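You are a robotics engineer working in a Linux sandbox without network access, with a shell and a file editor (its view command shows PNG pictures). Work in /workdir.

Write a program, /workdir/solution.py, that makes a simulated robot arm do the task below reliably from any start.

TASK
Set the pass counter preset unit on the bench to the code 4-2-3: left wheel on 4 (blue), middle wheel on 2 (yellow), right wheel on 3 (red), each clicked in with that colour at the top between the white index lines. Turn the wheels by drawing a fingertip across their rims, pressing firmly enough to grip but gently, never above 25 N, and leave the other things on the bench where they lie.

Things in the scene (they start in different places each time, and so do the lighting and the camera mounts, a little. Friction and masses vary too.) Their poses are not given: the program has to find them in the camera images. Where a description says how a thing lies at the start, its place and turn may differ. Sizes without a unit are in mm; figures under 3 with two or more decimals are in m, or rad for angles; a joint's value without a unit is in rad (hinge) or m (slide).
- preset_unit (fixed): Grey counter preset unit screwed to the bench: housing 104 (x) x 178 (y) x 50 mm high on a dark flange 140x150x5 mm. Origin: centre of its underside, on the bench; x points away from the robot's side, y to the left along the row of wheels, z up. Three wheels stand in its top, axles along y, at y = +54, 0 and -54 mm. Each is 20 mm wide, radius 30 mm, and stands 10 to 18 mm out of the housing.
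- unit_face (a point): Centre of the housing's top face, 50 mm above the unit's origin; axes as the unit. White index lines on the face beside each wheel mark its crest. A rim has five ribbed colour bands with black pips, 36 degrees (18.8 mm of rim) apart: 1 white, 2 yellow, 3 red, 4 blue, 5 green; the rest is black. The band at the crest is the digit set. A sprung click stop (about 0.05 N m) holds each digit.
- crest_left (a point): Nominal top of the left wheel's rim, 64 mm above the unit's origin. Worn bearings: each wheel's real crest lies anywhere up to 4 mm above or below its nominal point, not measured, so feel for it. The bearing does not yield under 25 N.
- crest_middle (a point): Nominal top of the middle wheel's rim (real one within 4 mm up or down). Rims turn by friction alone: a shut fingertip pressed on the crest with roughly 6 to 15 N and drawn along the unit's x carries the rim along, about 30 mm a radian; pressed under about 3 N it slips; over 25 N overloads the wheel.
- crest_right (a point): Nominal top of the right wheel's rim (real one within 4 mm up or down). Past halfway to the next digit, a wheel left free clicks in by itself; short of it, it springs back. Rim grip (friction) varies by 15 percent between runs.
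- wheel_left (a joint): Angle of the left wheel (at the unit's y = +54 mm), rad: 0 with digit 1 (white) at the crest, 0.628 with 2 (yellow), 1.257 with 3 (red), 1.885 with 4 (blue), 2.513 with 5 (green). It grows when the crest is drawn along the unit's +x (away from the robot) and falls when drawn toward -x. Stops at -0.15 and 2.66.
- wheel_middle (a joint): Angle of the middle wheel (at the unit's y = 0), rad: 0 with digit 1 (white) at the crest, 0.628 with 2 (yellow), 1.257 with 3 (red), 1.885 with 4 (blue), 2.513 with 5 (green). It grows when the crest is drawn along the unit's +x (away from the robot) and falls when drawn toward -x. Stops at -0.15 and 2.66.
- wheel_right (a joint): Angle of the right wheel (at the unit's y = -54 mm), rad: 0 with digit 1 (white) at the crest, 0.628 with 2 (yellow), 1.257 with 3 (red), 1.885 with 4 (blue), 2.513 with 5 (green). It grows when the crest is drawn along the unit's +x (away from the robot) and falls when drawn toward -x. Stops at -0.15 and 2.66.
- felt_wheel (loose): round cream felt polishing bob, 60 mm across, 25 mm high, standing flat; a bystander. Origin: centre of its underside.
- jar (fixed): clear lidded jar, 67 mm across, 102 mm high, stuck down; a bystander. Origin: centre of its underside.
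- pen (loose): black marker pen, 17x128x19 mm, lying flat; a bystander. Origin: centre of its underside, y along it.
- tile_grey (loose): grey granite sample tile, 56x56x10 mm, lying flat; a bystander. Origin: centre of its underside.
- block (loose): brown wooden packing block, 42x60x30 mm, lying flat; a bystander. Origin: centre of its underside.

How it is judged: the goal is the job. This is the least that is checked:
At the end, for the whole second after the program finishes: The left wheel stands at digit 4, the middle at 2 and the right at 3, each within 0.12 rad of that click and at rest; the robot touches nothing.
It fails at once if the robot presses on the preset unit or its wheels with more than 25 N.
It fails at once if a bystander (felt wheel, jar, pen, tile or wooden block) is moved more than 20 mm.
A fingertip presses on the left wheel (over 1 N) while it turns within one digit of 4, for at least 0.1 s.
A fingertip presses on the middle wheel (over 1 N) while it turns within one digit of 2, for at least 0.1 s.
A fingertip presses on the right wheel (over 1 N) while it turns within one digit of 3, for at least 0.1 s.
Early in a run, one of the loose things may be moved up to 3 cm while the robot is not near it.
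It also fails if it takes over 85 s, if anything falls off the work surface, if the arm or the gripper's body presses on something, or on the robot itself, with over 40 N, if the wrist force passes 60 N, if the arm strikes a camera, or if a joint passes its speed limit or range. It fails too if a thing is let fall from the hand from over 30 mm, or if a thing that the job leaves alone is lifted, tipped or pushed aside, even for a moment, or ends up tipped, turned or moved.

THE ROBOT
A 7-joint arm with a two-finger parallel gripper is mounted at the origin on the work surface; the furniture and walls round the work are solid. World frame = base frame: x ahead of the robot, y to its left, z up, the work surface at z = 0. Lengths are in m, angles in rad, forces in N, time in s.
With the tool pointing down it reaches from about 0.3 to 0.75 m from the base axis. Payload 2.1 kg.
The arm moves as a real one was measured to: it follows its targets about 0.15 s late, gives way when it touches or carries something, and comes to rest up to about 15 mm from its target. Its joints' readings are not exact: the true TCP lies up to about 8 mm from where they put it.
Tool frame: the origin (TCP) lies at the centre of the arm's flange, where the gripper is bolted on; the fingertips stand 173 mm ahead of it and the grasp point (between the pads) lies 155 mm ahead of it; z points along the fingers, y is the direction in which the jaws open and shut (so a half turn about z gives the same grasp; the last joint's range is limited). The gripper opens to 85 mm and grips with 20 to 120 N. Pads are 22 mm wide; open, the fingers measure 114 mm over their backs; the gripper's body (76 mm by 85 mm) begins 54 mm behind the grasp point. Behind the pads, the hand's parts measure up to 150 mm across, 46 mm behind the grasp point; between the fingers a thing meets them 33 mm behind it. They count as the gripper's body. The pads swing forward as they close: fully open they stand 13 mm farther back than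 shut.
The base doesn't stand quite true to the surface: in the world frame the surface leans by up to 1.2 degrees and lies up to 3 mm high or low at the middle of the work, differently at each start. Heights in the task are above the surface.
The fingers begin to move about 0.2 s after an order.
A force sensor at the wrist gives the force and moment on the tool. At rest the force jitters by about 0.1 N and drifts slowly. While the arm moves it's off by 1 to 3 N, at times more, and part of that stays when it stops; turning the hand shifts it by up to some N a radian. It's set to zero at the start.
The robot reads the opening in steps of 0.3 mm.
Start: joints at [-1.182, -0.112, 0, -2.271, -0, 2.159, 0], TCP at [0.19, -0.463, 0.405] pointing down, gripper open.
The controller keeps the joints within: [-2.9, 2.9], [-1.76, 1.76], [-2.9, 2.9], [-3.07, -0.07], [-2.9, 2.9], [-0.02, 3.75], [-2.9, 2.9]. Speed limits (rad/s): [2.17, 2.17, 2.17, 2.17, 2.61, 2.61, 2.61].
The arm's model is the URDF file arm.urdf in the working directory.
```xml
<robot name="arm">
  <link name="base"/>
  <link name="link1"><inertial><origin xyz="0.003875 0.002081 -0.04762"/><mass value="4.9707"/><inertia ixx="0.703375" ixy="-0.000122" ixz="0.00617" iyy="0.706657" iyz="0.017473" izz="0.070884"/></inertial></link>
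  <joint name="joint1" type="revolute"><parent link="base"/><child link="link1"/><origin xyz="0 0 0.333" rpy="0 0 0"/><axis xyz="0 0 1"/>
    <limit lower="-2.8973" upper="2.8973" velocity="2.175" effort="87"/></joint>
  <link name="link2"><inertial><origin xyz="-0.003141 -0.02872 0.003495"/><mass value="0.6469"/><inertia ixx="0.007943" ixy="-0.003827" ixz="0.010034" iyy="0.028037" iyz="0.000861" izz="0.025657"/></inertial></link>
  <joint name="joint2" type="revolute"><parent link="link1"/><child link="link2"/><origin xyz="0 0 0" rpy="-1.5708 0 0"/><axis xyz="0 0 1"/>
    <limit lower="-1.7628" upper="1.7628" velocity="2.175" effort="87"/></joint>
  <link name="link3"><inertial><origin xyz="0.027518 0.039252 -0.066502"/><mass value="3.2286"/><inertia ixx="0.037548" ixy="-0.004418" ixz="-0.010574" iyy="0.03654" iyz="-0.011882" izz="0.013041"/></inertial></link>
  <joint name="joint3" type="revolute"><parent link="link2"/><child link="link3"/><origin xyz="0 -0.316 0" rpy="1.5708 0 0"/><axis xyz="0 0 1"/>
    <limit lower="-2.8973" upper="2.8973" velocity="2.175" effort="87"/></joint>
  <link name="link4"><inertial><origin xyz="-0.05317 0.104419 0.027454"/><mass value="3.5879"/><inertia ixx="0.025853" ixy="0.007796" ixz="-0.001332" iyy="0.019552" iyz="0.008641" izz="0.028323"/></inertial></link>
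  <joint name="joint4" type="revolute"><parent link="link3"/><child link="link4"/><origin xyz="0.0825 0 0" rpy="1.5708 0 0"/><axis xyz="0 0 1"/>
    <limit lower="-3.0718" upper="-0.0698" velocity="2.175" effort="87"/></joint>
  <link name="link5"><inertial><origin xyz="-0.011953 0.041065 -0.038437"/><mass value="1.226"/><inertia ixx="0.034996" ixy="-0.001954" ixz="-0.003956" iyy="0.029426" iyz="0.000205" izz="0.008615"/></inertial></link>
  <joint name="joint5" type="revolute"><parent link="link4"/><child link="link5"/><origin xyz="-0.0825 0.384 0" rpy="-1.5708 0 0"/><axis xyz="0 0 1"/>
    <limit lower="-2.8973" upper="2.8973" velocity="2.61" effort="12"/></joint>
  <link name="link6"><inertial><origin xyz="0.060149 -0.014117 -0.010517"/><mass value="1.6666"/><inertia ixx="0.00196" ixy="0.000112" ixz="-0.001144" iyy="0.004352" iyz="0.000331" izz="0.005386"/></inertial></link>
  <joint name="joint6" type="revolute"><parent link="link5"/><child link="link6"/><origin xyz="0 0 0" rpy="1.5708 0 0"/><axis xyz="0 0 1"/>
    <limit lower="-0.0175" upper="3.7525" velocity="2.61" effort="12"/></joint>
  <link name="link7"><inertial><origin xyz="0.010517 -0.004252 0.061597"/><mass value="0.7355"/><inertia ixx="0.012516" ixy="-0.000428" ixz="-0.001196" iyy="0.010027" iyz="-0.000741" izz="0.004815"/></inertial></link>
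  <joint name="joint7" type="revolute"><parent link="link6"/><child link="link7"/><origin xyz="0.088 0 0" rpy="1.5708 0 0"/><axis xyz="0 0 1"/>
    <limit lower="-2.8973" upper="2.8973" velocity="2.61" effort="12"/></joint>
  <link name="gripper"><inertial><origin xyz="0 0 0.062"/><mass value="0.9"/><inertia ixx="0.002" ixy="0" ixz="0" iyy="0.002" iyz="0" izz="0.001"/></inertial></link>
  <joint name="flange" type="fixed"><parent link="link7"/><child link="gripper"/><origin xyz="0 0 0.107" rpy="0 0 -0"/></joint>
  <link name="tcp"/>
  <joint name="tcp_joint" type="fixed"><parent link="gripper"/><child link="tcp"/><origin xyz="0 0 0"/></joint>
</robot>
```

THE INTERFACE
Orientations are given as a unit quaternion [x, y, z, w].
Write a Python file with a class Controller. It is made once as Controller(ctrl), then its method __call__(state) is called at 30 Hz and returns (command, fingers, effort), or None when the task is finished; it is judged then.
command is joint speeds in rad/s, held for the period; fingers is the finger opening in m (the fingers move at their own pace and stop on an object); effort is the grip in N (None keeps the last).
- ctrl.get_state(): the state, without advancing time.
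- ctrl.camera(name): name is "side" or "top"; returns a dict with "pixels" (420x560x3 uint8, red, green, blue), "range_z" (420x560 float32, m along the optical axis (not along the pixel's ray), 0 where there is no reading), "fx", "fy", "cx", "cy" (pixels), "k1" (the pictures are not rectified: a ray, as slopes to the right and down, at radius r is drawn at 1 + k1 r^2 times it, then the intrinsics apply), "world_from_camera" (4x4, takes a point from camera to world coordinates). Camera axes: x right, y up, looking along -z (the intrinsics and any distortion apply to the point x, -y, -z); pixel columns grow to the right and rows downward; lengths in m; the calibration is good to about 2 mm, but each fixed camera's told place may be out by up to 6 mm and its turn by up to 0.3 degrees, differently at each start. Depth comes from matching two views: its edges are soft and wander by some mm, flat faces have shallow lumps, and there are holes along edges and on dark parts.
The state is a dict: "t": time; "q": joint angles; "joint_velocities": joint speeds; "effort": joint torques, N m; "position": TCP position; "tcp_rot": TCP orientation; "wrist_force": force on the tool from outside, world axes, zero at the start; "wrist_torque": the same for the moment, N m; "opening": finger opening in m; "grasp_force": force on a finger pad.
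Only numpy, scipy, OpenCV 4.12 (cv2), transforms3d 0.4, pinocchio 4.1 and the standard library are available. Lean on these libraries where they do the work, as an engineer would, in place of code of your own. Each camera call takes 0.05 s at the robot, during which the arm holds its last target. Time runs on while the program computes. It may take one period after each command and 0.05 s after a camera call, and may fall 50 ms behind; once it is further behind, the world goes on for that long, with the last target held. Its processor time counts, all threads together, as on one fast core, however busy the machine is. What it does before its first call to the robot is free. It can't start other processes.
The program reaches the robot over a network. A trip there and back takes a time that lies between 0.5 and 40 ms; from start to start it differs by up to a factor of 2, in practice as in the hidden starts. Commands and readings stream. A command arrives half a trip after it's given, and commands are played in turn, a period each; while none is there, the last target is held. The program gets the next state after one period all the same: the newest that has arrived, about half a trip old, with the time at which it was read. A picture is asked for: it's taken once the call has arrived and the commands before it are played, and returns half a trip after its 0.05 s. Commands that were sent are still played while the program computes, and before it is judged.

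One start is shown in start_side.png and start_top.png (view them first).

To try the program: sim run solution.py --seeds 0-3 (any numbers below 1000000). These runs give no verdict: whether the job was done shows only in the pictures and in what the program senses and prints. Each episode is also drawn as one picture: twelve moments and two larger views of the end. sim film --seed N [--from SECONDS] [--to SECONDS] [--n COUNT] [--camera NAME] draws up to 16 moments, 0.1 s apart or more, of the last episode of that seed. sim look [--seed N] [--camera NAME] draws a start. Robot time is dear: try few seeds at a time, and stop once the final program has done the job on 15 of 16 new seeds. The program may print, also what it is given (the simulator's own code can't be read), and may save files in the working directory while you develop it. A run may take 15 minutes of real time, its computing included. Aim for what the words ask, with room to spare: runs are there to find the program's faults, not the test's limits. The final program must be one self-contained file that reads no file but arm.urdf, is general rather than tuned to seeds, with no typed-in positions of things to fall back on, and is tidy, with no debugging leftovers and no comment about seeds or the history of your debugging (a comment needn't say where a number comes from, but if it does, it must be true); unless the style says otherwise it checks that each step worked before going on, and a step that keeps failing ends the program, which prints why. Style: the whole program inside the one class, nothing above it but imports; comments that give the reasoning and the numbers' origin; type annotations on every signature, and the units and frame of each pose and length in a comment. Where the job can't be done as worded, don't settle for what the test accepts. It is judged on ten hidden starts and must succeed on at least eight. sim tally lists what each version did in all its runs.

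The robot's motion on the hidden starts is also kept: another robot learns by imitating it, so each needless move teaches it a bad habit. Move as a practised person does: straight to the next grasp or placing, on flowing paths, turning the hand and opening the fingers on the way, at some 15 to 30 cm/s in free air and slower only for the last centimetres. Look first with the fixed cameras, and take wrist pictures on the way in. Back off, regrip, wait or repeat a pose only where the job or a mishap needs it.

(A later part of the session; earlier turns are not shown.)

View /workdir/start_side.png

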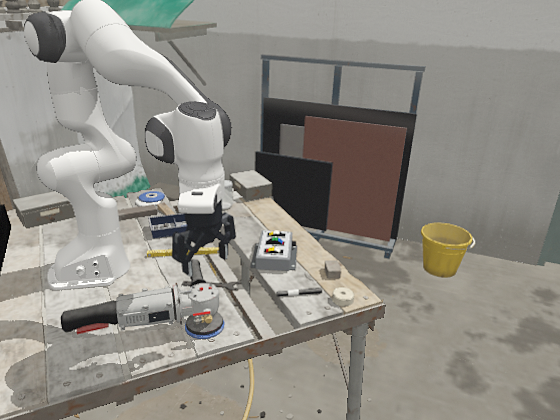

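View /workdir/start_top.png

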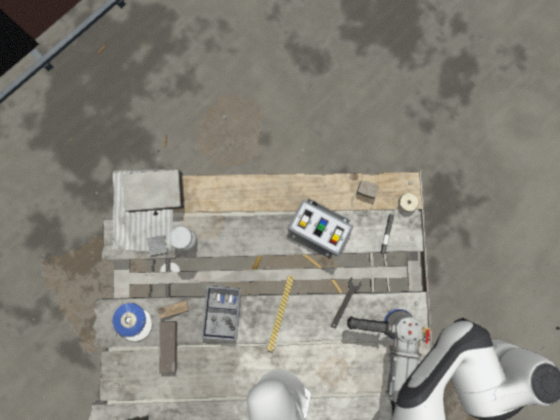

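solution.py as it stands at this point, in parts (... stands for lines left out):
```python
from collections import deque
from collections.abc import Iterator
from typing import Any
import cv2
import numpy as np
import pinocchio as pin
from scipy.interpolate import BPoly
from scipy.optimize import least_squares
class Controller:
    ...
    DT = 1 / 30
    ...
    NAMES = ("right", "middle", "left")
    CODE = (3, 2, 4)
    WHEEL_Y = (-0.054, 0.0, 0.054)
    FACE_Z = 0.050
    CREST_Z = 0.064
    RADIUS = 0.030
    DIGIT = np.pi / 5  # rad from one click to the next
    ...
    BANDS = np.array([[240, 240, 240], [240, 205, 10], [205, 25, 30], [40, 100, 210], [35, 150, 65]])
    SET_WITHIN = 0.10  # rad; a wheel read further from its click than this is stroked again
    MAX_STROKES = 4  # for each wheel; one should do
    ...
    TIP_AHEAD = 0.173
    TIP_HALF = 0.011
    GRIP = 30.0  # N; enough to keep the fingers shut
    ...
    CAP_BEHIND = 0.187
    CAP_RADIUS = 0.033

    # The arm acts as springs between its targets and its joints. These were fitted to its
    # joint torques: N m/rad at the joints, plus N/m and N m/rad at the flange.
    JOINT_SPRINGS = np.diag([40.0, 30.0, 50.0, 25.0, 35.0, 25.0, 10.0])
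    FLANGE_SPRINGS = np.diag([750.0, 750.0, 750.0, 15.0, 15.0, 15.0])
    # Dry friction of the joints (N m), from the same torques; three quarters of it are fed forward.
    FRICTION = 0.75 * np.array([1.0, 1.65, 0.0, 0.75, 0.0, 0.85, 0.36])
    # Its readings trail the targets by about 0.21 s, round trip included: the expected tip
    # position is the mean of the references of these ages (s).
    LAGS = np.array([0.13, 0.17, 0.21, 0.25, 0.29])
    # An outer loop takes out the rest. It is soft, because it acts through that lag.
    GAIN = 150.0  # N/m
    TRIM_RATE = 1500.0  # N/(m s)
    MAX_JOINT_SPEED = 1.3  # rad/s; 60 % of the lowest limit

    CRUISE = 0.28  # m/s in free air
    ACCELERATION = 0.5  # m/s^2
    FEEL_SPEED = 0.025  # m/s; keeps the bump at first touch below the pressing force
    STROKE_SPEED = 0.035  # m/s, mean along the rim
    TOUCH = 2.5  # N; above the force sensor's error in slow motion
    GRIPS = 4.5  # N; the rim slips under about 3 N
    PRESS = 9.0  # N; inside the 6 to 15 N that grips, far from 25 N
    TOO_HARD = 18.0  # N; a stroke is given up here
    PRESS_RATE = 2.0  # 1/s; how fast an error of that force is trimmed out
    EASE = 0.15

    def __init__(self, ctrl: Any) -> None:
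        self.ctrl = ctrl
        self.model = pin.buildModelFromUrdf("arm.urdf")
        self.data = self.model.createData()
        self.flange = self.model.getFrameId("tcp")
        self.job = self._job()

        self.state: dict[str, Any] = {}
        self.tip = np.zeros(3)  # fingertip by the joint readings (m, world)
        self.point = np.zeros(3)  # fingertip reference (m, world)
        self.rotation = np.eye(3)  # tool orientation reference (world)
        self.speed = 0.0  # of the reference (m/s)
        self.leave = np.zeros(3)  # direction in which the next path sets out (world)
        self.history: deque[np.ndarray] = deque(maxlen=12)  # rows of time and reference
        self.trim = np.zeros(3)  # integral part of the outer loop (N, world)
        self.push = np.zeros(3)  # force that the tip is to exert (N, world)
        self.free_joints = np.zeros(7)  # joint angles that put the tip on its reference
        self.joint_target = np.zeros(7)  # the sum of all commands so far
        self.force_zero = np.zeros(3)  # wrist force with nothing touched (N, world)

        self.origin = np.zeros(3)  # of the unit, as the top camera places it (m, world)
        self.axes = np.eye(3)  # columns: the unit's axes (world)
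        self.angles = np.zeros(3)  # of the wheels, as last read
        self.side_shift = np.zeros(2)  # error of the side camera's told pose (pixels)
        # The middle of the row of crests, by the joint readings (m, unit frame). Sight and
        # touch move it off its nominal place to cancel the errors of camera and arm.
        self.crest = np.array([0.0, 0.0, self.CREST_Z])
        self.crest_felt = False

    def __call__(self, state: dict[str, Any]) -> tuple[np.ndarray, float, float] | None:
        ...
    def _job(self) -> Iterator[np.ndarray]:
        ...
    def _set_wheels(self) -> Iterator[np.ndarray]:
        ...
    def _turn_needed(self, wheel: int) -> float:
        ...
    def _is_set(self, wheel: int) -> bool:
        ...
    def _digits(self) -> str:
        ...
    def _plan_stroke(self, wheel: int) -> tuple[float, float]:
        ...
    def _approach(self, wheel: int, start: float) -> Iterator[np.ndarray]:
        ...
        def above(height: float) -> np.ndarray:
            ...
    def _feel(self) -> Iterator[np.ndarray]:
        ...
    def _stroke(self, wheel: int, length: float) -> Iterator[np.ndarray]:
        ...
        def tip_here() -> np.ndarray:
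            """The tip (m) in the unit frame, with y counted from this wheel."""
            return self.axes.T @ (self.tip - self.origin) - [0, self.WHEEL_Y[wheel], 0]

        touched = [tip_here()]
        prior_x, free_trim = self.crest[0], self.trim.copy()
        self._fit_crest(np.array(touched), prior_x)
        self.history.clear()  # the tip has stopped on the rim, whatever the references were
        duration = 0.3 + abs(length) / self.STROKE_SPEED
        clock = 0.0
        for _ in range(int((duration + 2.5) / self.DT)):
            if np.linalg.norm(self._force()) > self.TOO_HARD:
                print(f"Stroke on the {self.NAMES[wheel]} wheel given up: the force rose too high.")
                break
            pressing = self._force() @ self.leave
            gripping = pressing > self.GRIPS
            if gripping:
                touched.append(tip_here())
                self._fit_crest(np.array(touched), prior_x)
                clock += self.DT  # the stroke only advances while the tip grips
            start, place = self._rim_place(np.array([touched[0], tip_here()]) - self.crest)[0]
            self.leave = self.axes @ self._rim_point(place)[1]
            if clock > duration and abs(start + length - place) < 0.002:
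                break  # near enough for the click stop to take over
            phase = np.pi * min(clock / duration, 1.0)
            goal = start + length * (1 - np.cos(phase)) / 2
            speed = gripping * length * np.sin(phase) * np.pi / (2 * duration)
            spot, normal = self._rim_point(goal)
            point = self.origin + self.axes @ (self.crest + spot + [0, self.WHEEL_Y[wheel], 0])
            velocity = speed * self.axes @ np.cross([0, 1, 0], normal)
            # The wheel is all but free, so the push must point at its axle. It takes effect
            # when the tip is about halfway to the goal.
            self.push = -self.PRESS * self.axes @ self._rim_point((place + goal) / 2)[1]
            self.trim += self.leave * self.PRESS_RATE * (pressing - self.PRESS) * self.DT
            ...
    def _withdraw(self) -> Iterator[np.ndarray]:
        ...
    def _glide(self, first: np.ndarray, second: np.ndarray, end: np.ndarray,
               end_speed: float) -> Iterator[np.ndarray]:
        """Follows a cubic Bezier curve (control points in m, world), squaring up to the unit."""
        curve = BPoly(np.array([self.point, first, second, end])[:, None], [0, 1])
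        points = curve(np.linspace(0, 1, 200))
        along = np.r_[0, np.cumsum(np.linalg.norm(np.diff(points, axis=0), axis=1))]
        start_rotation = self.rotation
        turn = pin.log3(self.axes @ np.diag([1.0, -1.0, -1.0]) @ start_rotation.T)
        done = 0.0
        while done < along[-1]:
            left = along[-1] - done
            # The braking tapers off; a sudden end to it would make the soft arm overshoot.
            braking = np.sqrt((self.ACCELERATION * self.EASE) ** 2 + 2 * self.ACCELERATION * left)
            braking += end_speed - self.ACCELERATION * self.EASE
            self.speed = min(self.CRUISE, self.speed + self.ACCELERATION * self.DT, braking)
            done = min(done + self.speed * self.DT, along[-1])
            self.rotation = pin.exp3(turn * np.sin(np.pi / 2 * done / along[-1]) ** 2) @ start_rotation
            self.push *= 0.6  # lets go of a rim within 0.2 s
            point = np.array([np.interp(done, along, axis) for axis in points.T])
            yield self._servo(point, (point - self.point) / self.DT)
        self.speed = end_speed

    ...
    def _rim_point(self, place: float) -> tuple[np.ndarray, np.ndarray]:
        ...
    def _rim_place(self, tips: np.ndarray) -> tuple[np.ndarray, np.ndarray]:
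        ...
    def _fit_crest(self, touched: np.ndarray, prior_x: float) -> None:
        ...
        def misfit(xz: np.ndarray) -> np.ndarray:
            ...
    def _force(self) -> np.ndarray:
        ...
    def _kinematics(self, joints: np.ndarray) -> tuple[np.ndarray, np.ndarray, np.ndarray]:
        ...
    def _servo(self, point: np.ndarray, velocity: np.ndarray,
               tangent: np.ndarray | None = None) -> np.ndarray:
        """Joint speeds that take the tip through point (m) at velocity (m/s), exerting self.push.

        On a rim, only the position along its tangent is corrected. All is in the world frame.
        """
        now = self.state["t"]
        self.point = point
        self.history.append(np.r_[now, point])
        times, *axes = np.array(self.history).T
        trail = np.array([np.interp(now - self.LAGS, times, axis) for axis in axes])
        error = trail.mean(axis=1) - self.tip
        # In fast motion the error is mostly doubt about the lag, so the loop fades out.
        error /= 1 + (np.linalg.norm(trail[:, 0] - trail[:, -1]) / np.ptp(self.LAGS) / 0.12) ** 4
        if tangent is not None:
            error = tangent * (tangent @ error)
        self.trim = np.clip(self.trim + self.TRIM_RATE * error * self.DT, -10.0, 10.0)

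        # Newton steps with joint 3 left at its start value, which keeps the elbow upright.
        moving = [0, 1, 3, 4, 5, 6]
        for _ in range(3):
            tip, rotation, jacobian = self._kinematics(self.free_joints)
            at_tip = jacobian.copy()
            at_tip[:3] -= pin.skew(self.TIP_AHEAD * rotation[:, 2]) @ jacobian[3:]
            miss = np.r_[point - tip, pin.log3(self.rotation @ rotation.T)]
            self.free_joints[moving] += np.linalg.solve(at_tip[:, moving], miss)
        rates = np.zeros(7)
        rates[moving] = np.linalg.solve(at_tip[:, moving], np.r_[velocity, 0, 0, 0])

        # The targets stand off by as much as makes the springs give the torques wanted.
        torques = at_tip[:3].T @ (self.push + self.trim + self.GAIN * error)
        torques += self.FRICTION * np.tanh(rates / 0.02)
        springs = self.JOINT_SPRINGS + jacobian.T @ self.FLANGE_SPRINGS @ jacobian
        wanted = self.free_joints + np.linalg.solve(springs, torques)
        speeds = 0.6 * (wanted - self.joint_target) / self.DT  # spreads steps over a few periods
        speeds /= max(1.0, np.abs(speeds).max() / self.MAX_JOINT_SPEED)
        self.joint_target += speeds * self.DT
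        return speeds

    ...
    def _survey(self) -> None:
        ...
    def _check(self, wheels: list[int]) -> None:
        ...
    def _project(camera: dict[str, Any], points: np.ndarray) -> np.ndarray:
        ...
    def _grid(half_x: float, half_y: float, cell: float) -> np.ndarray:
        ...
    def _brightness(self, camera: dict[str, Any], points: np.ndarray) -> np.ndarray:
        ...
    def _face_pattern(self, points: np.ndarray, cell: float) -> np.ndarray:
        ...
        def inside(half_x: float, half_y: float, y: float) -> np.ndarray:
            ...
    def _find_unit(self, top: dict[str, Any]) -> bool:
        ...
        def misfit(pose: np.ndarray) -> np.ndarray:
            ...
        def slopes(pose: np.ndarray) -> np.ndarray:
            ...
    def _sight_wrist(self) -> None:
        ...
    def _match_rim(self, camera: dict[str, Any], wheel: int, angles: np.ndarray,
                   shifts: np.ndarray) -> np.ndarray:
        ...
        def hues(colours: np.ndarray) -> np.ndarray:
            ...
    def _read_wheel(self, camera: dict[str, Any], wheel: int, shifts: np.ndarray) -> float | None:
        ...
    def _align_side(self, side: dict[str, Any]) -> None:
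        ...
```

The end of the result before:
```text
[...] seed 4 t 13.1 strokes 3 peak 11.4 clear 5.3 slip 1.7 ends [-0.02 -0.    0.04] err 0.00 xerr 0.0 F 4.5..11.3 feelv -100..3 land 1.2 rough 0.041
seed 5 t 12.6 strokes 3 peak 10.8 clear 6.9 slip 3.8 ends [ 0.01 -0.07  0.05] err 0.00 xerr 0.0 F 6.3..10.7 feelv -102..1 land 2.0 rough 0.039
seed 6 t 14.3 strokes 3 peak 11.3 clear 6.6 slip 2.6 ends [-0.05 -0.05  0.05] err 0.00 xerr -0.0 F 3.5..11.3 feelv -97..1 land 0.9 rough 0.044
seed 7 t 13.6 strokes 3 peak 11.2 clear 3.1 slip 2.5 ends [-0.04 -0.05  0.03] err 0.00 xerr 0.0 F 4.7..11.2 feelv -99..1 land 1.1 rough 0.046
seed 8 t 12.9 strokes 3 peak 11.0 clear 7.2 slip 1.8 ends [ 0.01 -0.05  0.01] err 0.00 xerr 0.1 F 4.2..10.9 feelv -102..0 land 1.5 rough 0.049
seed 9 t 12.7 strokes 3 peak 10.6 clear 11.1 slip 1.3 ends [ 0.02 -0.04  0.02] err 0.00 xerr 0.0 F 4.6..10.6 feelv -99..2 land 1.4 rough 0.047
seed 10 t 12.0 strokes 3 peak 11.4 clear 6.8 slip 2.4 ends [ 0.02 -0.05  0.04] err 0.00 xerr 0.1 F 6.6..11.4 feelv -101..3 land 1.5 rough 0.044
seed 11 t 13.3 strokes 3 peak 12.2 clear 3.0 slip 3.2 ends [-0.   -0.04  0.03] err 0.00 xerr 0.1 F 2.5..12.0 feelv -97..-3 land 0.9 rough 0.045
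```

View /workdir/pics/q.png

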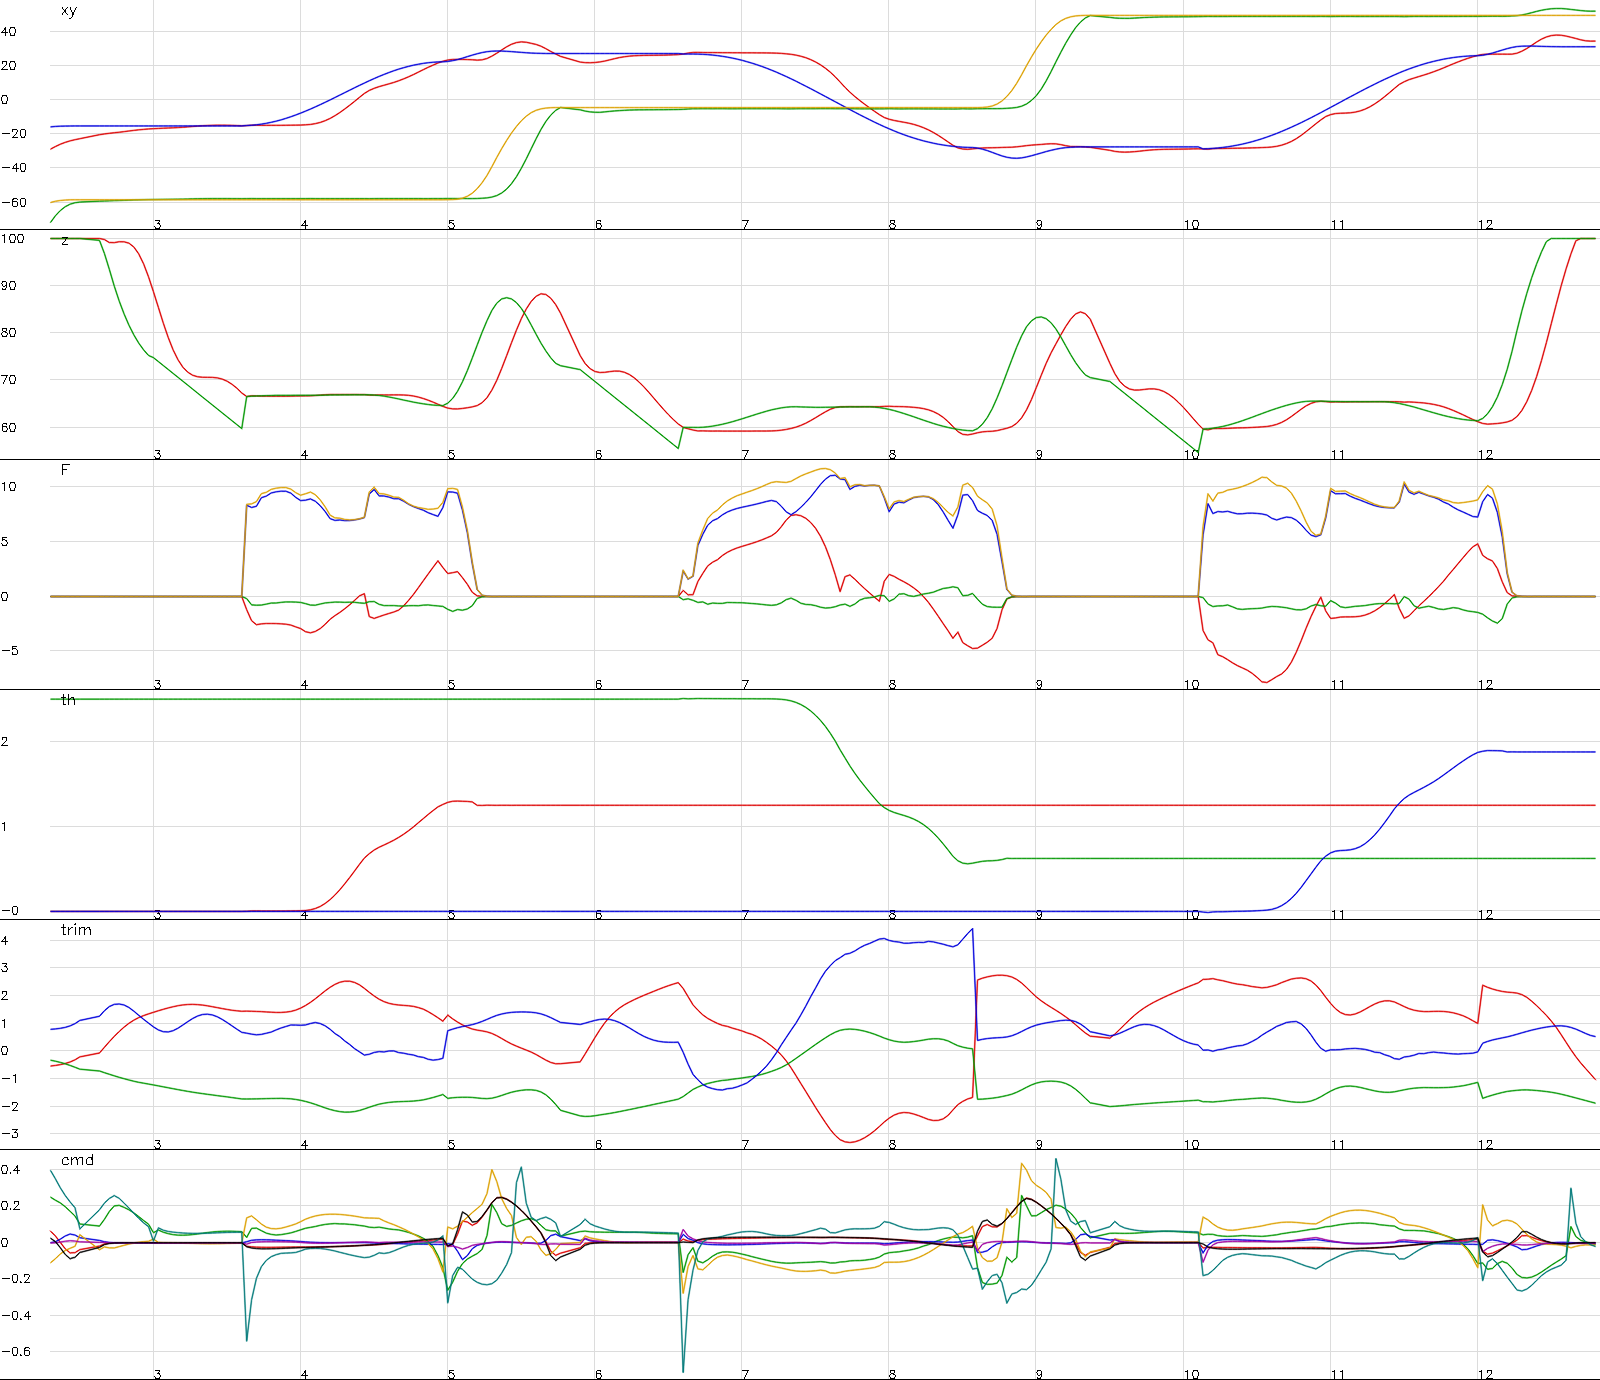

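```bash
cd /workdir; python - <<'E'
s=open('solution.py').read()
def rep(a,b):
    global s
    assert s.count(a)==1,a
    s=s.replace(a,b)
rep("        springs = self.JOINT","""        torques += self.INERTIA * pin.crba(self.model, self.data, self.free_joints) @ (rates - self.rates) / self.DT
        self.rates = rates
        springs = self.JOINT""")
rep("    EASE = 0.15\n","    EASE = 0.15\n    INERTIA = 0.7\n    DRAG = 1.5\n")
rep("        self.joint_target = np.zeros(7)","        self.rates = np.zeros(7)  # their speeds\n        self.joint_target = np.zeros(7)")
rep("            self.trim += self.leave","            self.push += self.DRAG * np.sign(length) * (1 - phase / np.pi) * self.axes @ np.cross([0, 1, 0], normal)\n            self.trim += self.leave")
open('solution.py','w').write(s)
E
export OMP_NUM_THREADS=1; python dev/osim.py one 11; for k in "INERTIA=0.7,DRAG=2" "INERTIA=1,DRAG=2,PRESS=10" ; do echo $k; python dev/osim.py 12 $k| grep -v ^Code; done
```

View /workdir/pics/q.png

```text
Code set; wheels read, left to right: 4.00, 2.00, 3.00
seed 11 t 13.2 strokes 3 peak 12.8 clear 2.9 slip 3.0 ends [-0.04 -0.04  0.01] err 0.00 xerr 0.1 F 5.2..12.7 feelv -87..-3 land 1.4 rough 0.085
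INERTIA=0.7,DRAG=2
seed 0 t 13.0 strokes 3 peak 12.3 clear 8.9 slip 2.2 ends [-0.01 -0.04 -0.01] err 0.00 xerr 0.0 F 7.9..12.3 feelv -84..-7 land 1.6 rough 0.055
seed 1 t 12.7 strokes 3 peak 12.5 clear 7.3 slip 1.9 ends [-0.02 -0.03  0.01] err 0.00 xerr -0.0 F 7.9..12.5 feelv -82..-11 land 1.0 rough 0.050
seed 2 t 12.8 strokes 3 peak 11.6 clear 4.9 slip 2.4 ends [ 0.01 -0.05 -0.01] err 0.00 xerr -0.0 F 6.3..11.6 feelv -83..1 land 1.2 rough 0.063
seed 3 t 12.5 strokes 3 peak 12.6 clear 5.5 slip 1.5 ends [-0.05 -0.03 -0.  ] err 0.00 xerr 0.0 F 4.3..12.5 feelv -85..0 land 1.4 rough 0.083
seed 4 t 13.1 strokes 3 peak 11.8 clear 5.6 slip 1.4 ends [-0.05 -0.    0.01] err 0.00 xerr -0.0 F 6.5..11.8 feelv -86..-0 land 1.6 rough 0.050
seed 5 t 12.7 strokes 3 peak 11.2 clear 6.8 slip 3.8 ends [ 0.03 -0.06  0.  ] err 0.00 xerr -0.1 F 7.4..11.1 feelv -86..-3 land 1.3 rough 0.059
seed 6 t 13.2 strokes 3 peak 12.0 clear 6.5 slip 2.3 ends [-0.02  0.    0.03] err 0.00 xerr 0.0 F 6.9..12.0 feelv -90..-8 land 0.6 rough 0.056
seed 7 t 13.5 strokes 3 peak 11.8 clear 3.4 slip 1.7 ends [-0.03 -0.03 -0.01] err 0.00 xerr 0.1 F 4.9..11.5 feelv -82..-4 land 1.2 rough 0.073
seed 8 t 12.8 strokes 3 peak 11.6 clear 7.4 slip 1.3 ends [-0.   -0.01 -0.  ] err 0.00 xerr -0.0 F 7.0..11.6 feelv -85..-11 land 1.2 rough 0.069
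seed 9 t 12.8 strokes 3 peak 11.3 clear 11.6 slip 1.2 ends [-0.06 -0.    0.  ] err 0.00 xerr -0.0 F 6.9..11.1 feelv -82..-0 land 1.3 rough 0.057
seed 10 t 12.1 strokes 3 peak 11.5 clear 7.4 slip 1.6 ends [ 0.03 -0.03  0.01] err 0.00 xerr -0.0 F 7.5..11.5 feelv -89..-1 land 1.3 rough 0.059
seed 11 t 13.2 strokes 3 peak 13.0 clear 2.9 slip 2.8 ends [-0.05 -0.04  0.01] err 0.00 xerr 0.1 F 5.6..13.0 feelv -87..-3 land 1.5 rough 0.068
INERTIA=1,DRAG=2,PRESS=10
seed 0 t 12.9 strokes 3 peak 13.7 clear 8.5 slip 2.0 ends [-0.02 -0.07 -0.02] err 0.00 xerr -0.0 F 8.5..13.7 feelv -74..-4 land 1.5 rough 0.065
seed 1 t 12.6 strokes 3 peak 14.1 clear 7.0 slip 2.4 ends [-0.02 -0.04  0.01] err 0.00 xerr -0.0 F 8.6..14.1 feelv -76..-9 land 1.3 rough 0.057
seed 2 t 12.8 strokes 3 peak 12.5 clear 4.6 slip 2.4 ends [ 0.02 -0.06 -0.02] err 0.00 xerr -0.0 F 7.1..12.5 feelv -73..1 land 0.7 rough 0.077
seed 3 t 12.5 strokes 3 peak 13.9 clear 5.3 slip 1.3 ends [-0.06 -0.01 -0.  ] err 0.00 xerr 0.1 F 5.3..13.9 feelv -81..0 land 1.8 rough 0.077
seed 4 t 13.1 strokes 3 peak 13.0 clear 5.7 slip 1.1 ends [-0.03 -0.    0.01] err 0.00 xerr -0.0 F 7.7..13.0 feelv -79..1 land 1.8 rough 0.056
seed 5 t 12.8 strokes 3 peak 12.4 clear 6.7 slip 3.1 ends [ 0.03 -0.06 -0.01] err 0.00 xerr -0.2 F 8.5..12.4 feelv -76..0 land 1.1 rough 0.070
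seed 6 t 13.1 strokes 3 peak 13.5 clear 6.3 slip 2.2 ends [-0.03  0.01  0.03] err 0.00 xerr -0.0 F 8.1..13.5 feelv -86..-7 land 0.5 rough 0.066
seed 7 t 13.4 strokes 3 peak 13.0 clear 3.4 slip 1.5 ends [-0.03 -0.04  0.  ] err 0.00 xerr 0.1 F 5.6..13.0 feelv -74..1 land 1.7 rough 0.058
seed 8 t 12.8 strokes 3 peak 12.8 clear 7.1 slip 1.7 ends [ 0.    0.03 -0.  ] err 0.00 xerr -0.0 F 8.2..12.8 feelv -80..-2 land 1.2 rough 0.082
seed 9 t 12.7 strokes 3 peak 12.5 clear 11.8 slip 1.0 ends [-0.06 -0.03 -0.  ] err 0.00 xerr 0.0 F 7.7..12.5 feelv -72..1 land 1.1 rough 0.069
seed 10 t 12.1 strokes 3 peak 12.5 clear 7.5 slip 1.2 ends [ 0.02 -0.04  0.01] err 0.00 xerr -0.1 F 8.4..12.5 feelv -81..0 land 1.7 rough 0.066
seed 11 t 13.2 strokes 3 peak 14.0 clear 3.0 slip 2.2 ends [-0.02 -0.05  0.01] err 0.00 xerr 0.1 F 6.1..14.0 feelv -80..0 land 1.5 rough 0.082
```

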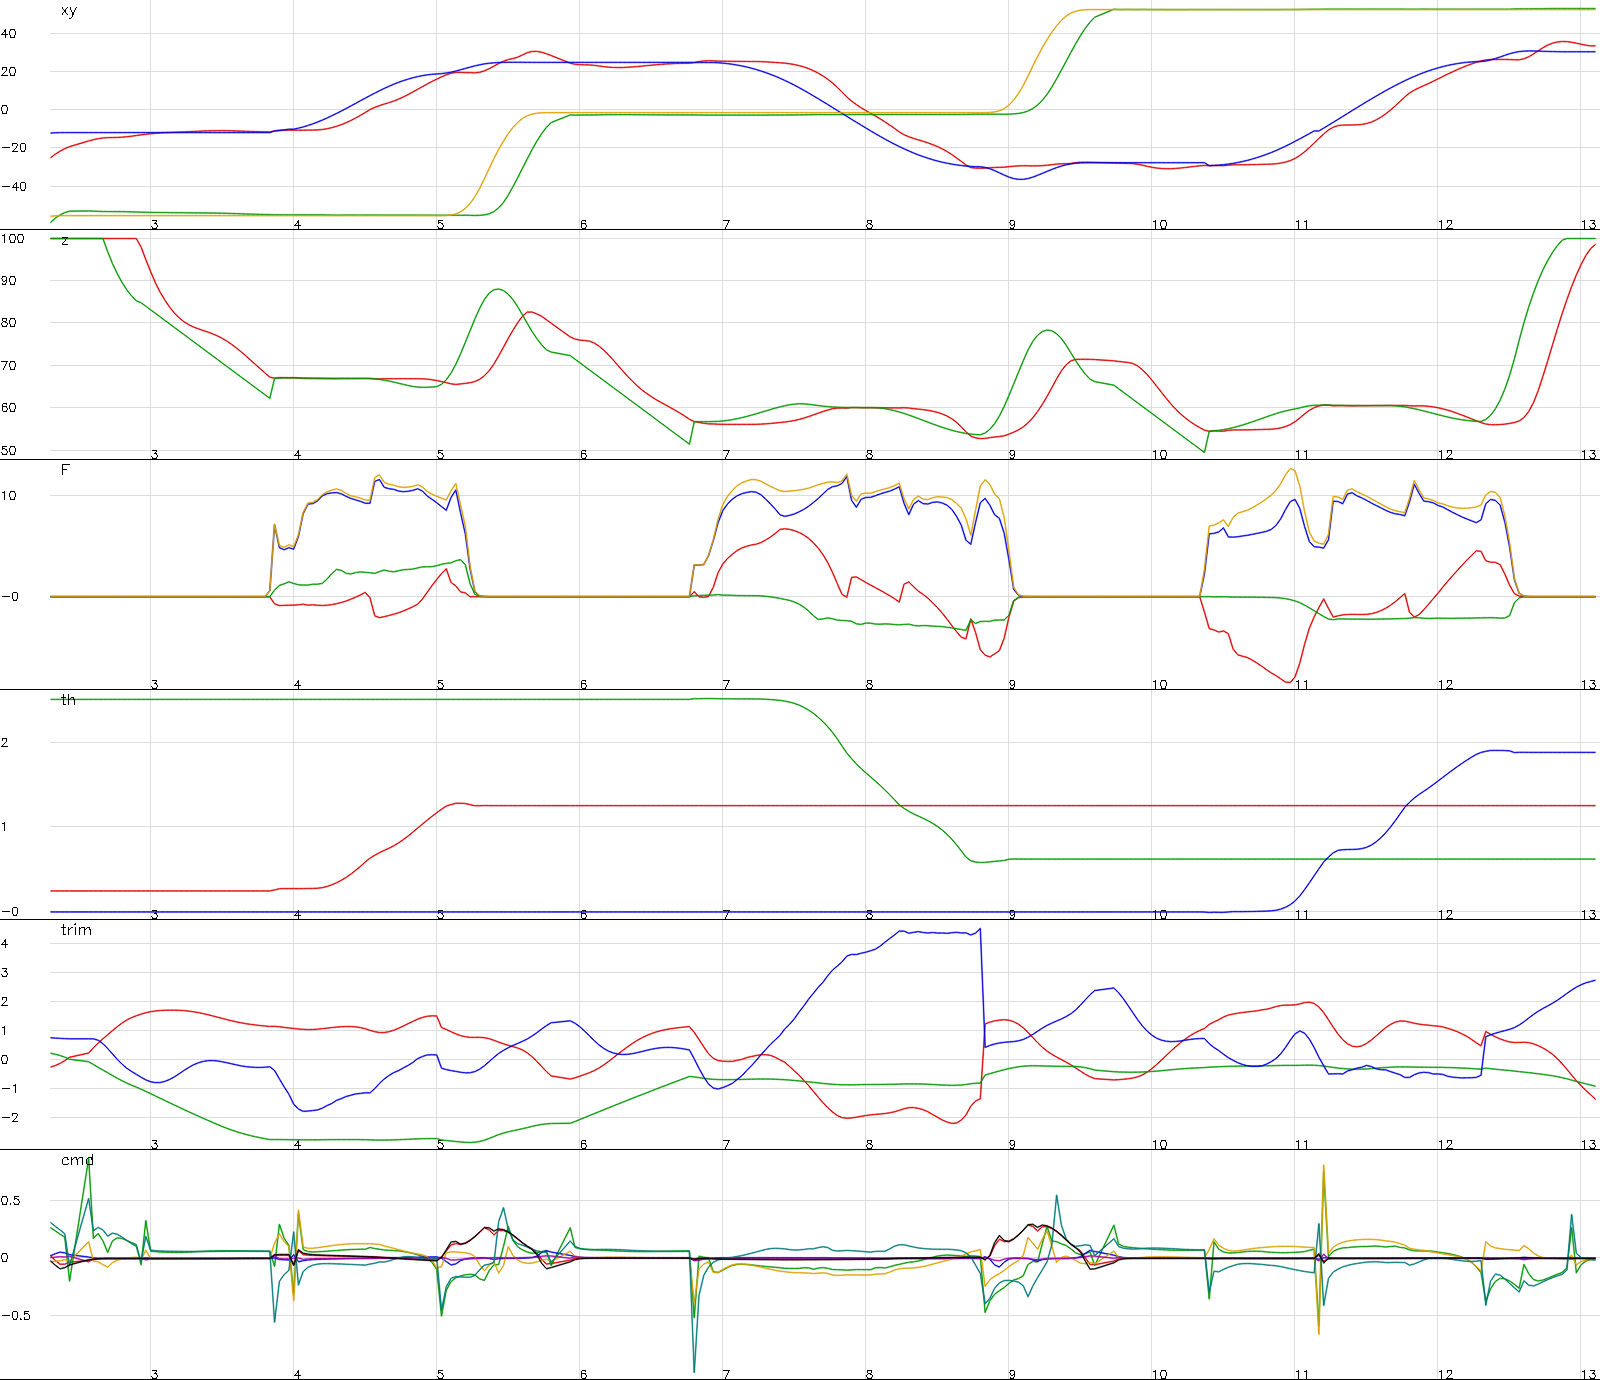

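```bash
cd /workdir; python - <<'E'
s=open('solution.py').read()
def rep(a,b):
    global s
    assert s.count(a)==1,a
    s=s.replace(a,b)
def between(a,b,new):
    global s
    i=s.index(a); j=s.index(b,i); s=s[:i]+new+s[j:]
between("        rates = np.zeros(7)\n        rates[moving]","        springs = self.JOINT",'''        change = np.zeros(7)
        change[moving] = 0.5 * (np.linalg.solve(at_tip[:, moving], np.r_[velocity, 0, 0, 0])
                                - self.rates[moving])
        self.rates += change

        # The targets stand off by as much as makes the springs give the torques wanted.
        torques = at_tip[:3].T @ (self.push + self.trim + self.GAIN * error)
        torques += self.FEEDFORWARD * (self.FRICTION * np.tanh(self.rates / 0.02)
                                       + pin.crba(self.model, self.data, self.free_joints) @ change / self.DT)
''')
between("    # Dry friction of","    # Its readings",'''    FRICTION = np.array([1.0, 1.65, 0.0, 0.75, 0.0, 0.85, 0.36])  # N m; 0 for the two joints held still
    FEEDFORWARD = 0.75  # share of friction and inertia allowed for, as both vary
''')
rep("    EASE = 0.15\n    INERTIA = 0.7\n    DRAG = 1.5\n","    DRAG = 1.7  # N; the click stop's 0.05 N m at the rim\n")
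rep("    FEEL_SPEED =","    EASE = 0.15  # s; time constant with which braking tapers off\n    FEEL_SPEED =")
rep("    PRESS = 9.0 ","    PRESS = 9.5 "); rep("GRIPS = 4.5","GRIPS = 4.0")
rep("            yield self._servo(point, (point - self.point) / self.DT)","            heading = curve(np.interp(done, along, shares), nu=1)\n            yield self._servo(point, self.speed * heading / (np.linalg.norm(heading) + 1e-9))")
rep("        points = curve(np.linspace(0, 1, 200))\n        along = np.r_[0, np.cumsum(np.linalg.norm(np.diff(points, axis=0), axis=1))]\n","        shares = np.linspace(0, 1, 200)\n        along = np.r_[0, np.cumsum(np.linalg.norm(np.diff(curve(shares), axis=0), axis=1))]\n")
between("            point = np.array([np.interp(done","        self.speed = end_speed",'''            share = np.interp(done, along, shares)
            heading = curve(share, nu=1)
            yield self._servo(curve(share), self.speed * heading / (np.linalg.norm(heading) + 1e-9))
''')
open('solution.py','w').write(s)
E
export OMP_NUM_THREADS=1; python dev/osim.py 12 | grep -v ^Code
cat > dev/tail.py <<'E'

import pickle
Base=Controller
class Tap:
    def __init__(s,c): s.c=c; s.pics=[]
    def get_state(s): return s.c.get_state()
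    def camera(s,n):
        p=s.c.camera(n); s.pics.append((n,p,s.c.get_state())); return p
class Controller(Base):
    def __init__(s,c): super().__init__(Tap(c)); s.L=[]; s.on=0
    def _survey(s): super()._survey(); print('start',s._digits(),s.origin.round(3),'yaw %.2f'%np.arctan2(s.axes[1,0],s.axes[0,0]),s.side_shift)
    def _sight_wrist(s): super()._sight_wrist(); print('cap',(s.crest*1e3).round(1))
    def _check(s,w): super()._check(w); print('check',w,s._digits())
    def _stroke(s,w,l):
        s.on=1; yield from super()._stroke(w,l); s.on=0; print('stroke',w,'%.1f'%(l*1e3),'crest',(s.crest*1e3).round(1),'t %.1f'%s.state['t'])
    def __call__(s,st):
        o=super().__call__(st)
        s.L.append(dict(st,tip=s.axes.T@(s.tip-s.origin),ref=s.axes.T@(s.point-s.origin),F=s.axes.T@s._force(),trim=s.trim.copy(),cmd=np.zeros(7) if o is None else o[0],on=s.on))
        if o is None: pickle.dump((s.L,s.ctrl.pics),open('data/r_%d_%d.pkl'%tuple(s.origin[:2]*1e3),'wb'))
        return o
E
cat solution.py dev/tail.py > dev/logged.py; sim run dev/logged.py --seeds 1-3
```

```text
seed 0 t 13.0 strokes 3 peak 13.1 clear 8.6 slip 3.2 ends [-0.   -0.03 -0.01] err 0.00 xerr 0.0 F 8.5..13.1 feelv -86..-5 land 1.7 rough 0.034
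seed 1 t 12.6 strokes 3 peak 13.0 clear 7.2 slip 1.7 ends [-0.05 -0.05  0.01] err 0.00 xerr 0.0 F 7.5..13.0 feelv -87..-9 land 1.1 rough 0.032
seed 2 t 12.9 strokes 3 peak 11.8 clear 4.7 slip 3.4 ends [ 0.02 -0.06 -0.01] err 0.00 xerr 0.0 F 5.5..11.8 feelv -85..1 land 1.3 rough 0.037
seed 3 t 12.4 strokes 3 peak 13.2 clear 5.5 slip 1.4 ends [-0.03 -0.03  0.  ] err 0.00 xerr 0.1 F 4.5..13.2 feelv -86..1 land 1.2 rough 0.036
seed 4 t 13.1 strokes 3 peak 12.4 clear 5.6 slip 1.5 ends [-0.04  0.    0.01] err 0.00 xerr 0.0 F 6.7..12.4 feelv -92..1 land 1.4 rough 0.035
seed 5 t 12.7 strokes 3 peak 11.8 clear 6.9 slip 3.3 ends [ 0.04 -0.06  0.  ] err 0.00 xerr -0.1 F 7.4..11.8 feelv -90..-5 land 1.4 rough 0.035
seed 6 t 13.2 strokes 3 peak 12.5 clear 6.7 slip 2.8 ends [-0.02 -0.01  0.04] err 0.00 xerr 0.0 F 6.4..12.4 feelv -90..-8 land 0.5 rough 0.035
seed 7 t 13.4 strokes 3 peak 12.2 clear 3.4 slip 1.8 ends [-0.03 -0.03  0.01] err 0.00 xerr 0.1 F 5.4..12.1 feelv -88..-5 land 0.9 rough 0.035
seed 8 t 12.8 strokes 3 peak 12.2 clear 7.4 slip 1.6 ends [ 0.   -0.02 -0.01] err 0.00 xerr 0.0 F 7.0..12.1 feelv -84..-10 land 1.4 rough 0.033
seed 9 t 12.7 strokes 3 peak 11.8 clear 11.6 slip 1.2 ends [-0.05 -0.01 -0.  ] err 0.00 xerr 0.0 F 6.5..11.6 feelv -87..1 land 1.0 rough 0.034
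seed 10 t 12.0 strokes 3 peak 12.3 clear 7.3 slip 1.5 ends [ 0.03 -0.01  0.02] err 0.00 xerr -0.0 F 7.8..12.3 feelv -92..1 land 1.6 rough 0.036
seed 11 t 13.2 strokes 3 peak 13.2 clear 3.0 slip 3.2 ends [-0.02 -0.05  0.01] err 0.00 xerr 0.1 F 5.1..13.2 feelv -85..-8 land 1.5 rough 0.036
seed 1: ran (14.32 s, 0.17 s of it while the program computed)
  peaks (forces smoothed over 0.04 s; joint_speed as a share of its limit): {'wrist_N': 11.88, 'joint_speed': 0.3}
  printed:
    start 0.98, 4.29, 1.97 [0.557 0.069 0.   ] yaw 0.27 [3.66666667 2.33333333]
    cap [ 4.3 -3.3 64. ]
    stroke 0 19.4 crest [ 0.6 -3.3 63.4] t 5.3
    check [0] 0.98, 4.29, 2.96
    stroke 1 -43.3 crest [ 6.7 -3.3 66.9] t 8.7
    check [1] 0.98, 1.91, 2.96
    stroke 2 56.8 crest [ 6.  -3.3 65.6] t 12.1
    check [0, 1, 2] 4.01, 1.91, 2.96
    Code set; wheels read, left to right: 4.01, 1.91, 2.96
seed 2: ran (14.66 s)
  peaks (forces smoothed over 0.04 s; joint_speed as a share of its limit): {'wrist_N': 13.52, 'joint_speed': 0.29}
  printed:
    start 1.94, 4.99, 0.95 [ 0.55  -0.049  0.   ] yaw -0.25 [-1.33333333 -0.66666667]
    cap [-3.9  3.1 64. ]
    stroke 0 38.6 crest [-0.   3.1 65.7] t 5.3
    check [0] 1.94, 4.99, 2.99
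    stroke 1 -56.5 crest [-1.3  3.1 62.7] t 9.5
    check [1] 1.94, 1.97, 2.99
    stroke 2 38.8 crest [ 1.8  3.1 62.9] t 12.5
    check [0, 1, 2] 3.98, 1.97, 2.99
    Code set; wheels read, left to right: 3.98, 1.97, 2.99
seed 3: ran (15.09 s, 0.21 s of it while the program computed)
  peaks (forces smoothed over 0.04 s; joint_speed as a share of its limit): {'wrist_N': 12.21, 'joint_speed': 0.28}
  printed:
    start 0.98, 4.36, 1.40 [ 0.592 -0.012  0.   ] yaw 0.07 [0.66666667 1.66666667]
    cap [ 1.5  6.9 64. ]
    stroke 0 30.2 crest [ 0.2  6.9 63. ] t 5.5
    check [0] 0.98, 4.36, 2.99
    stroke 1 -44.5 crest [ 5.2  6.9 67.2] t 9.2
    check [1] 0.98, 2.03, 2.99
    stroke 2 56.8 crest [ 5.5  6.9 62.8] t 12.9
    check [0, 1, 2] 4.01, 2.07, 2.99
    Code set; wheels read, left to right: 4.01, 2.07, 2.99
seed 1 drawn, picture: /workdir/pics/film_10_1.png
seed 2 drawn, picture: /workdir/pics/film_10_2.png
seed 3 drawn, picture: /workdir/pics/film_10_3.png
3 run
```

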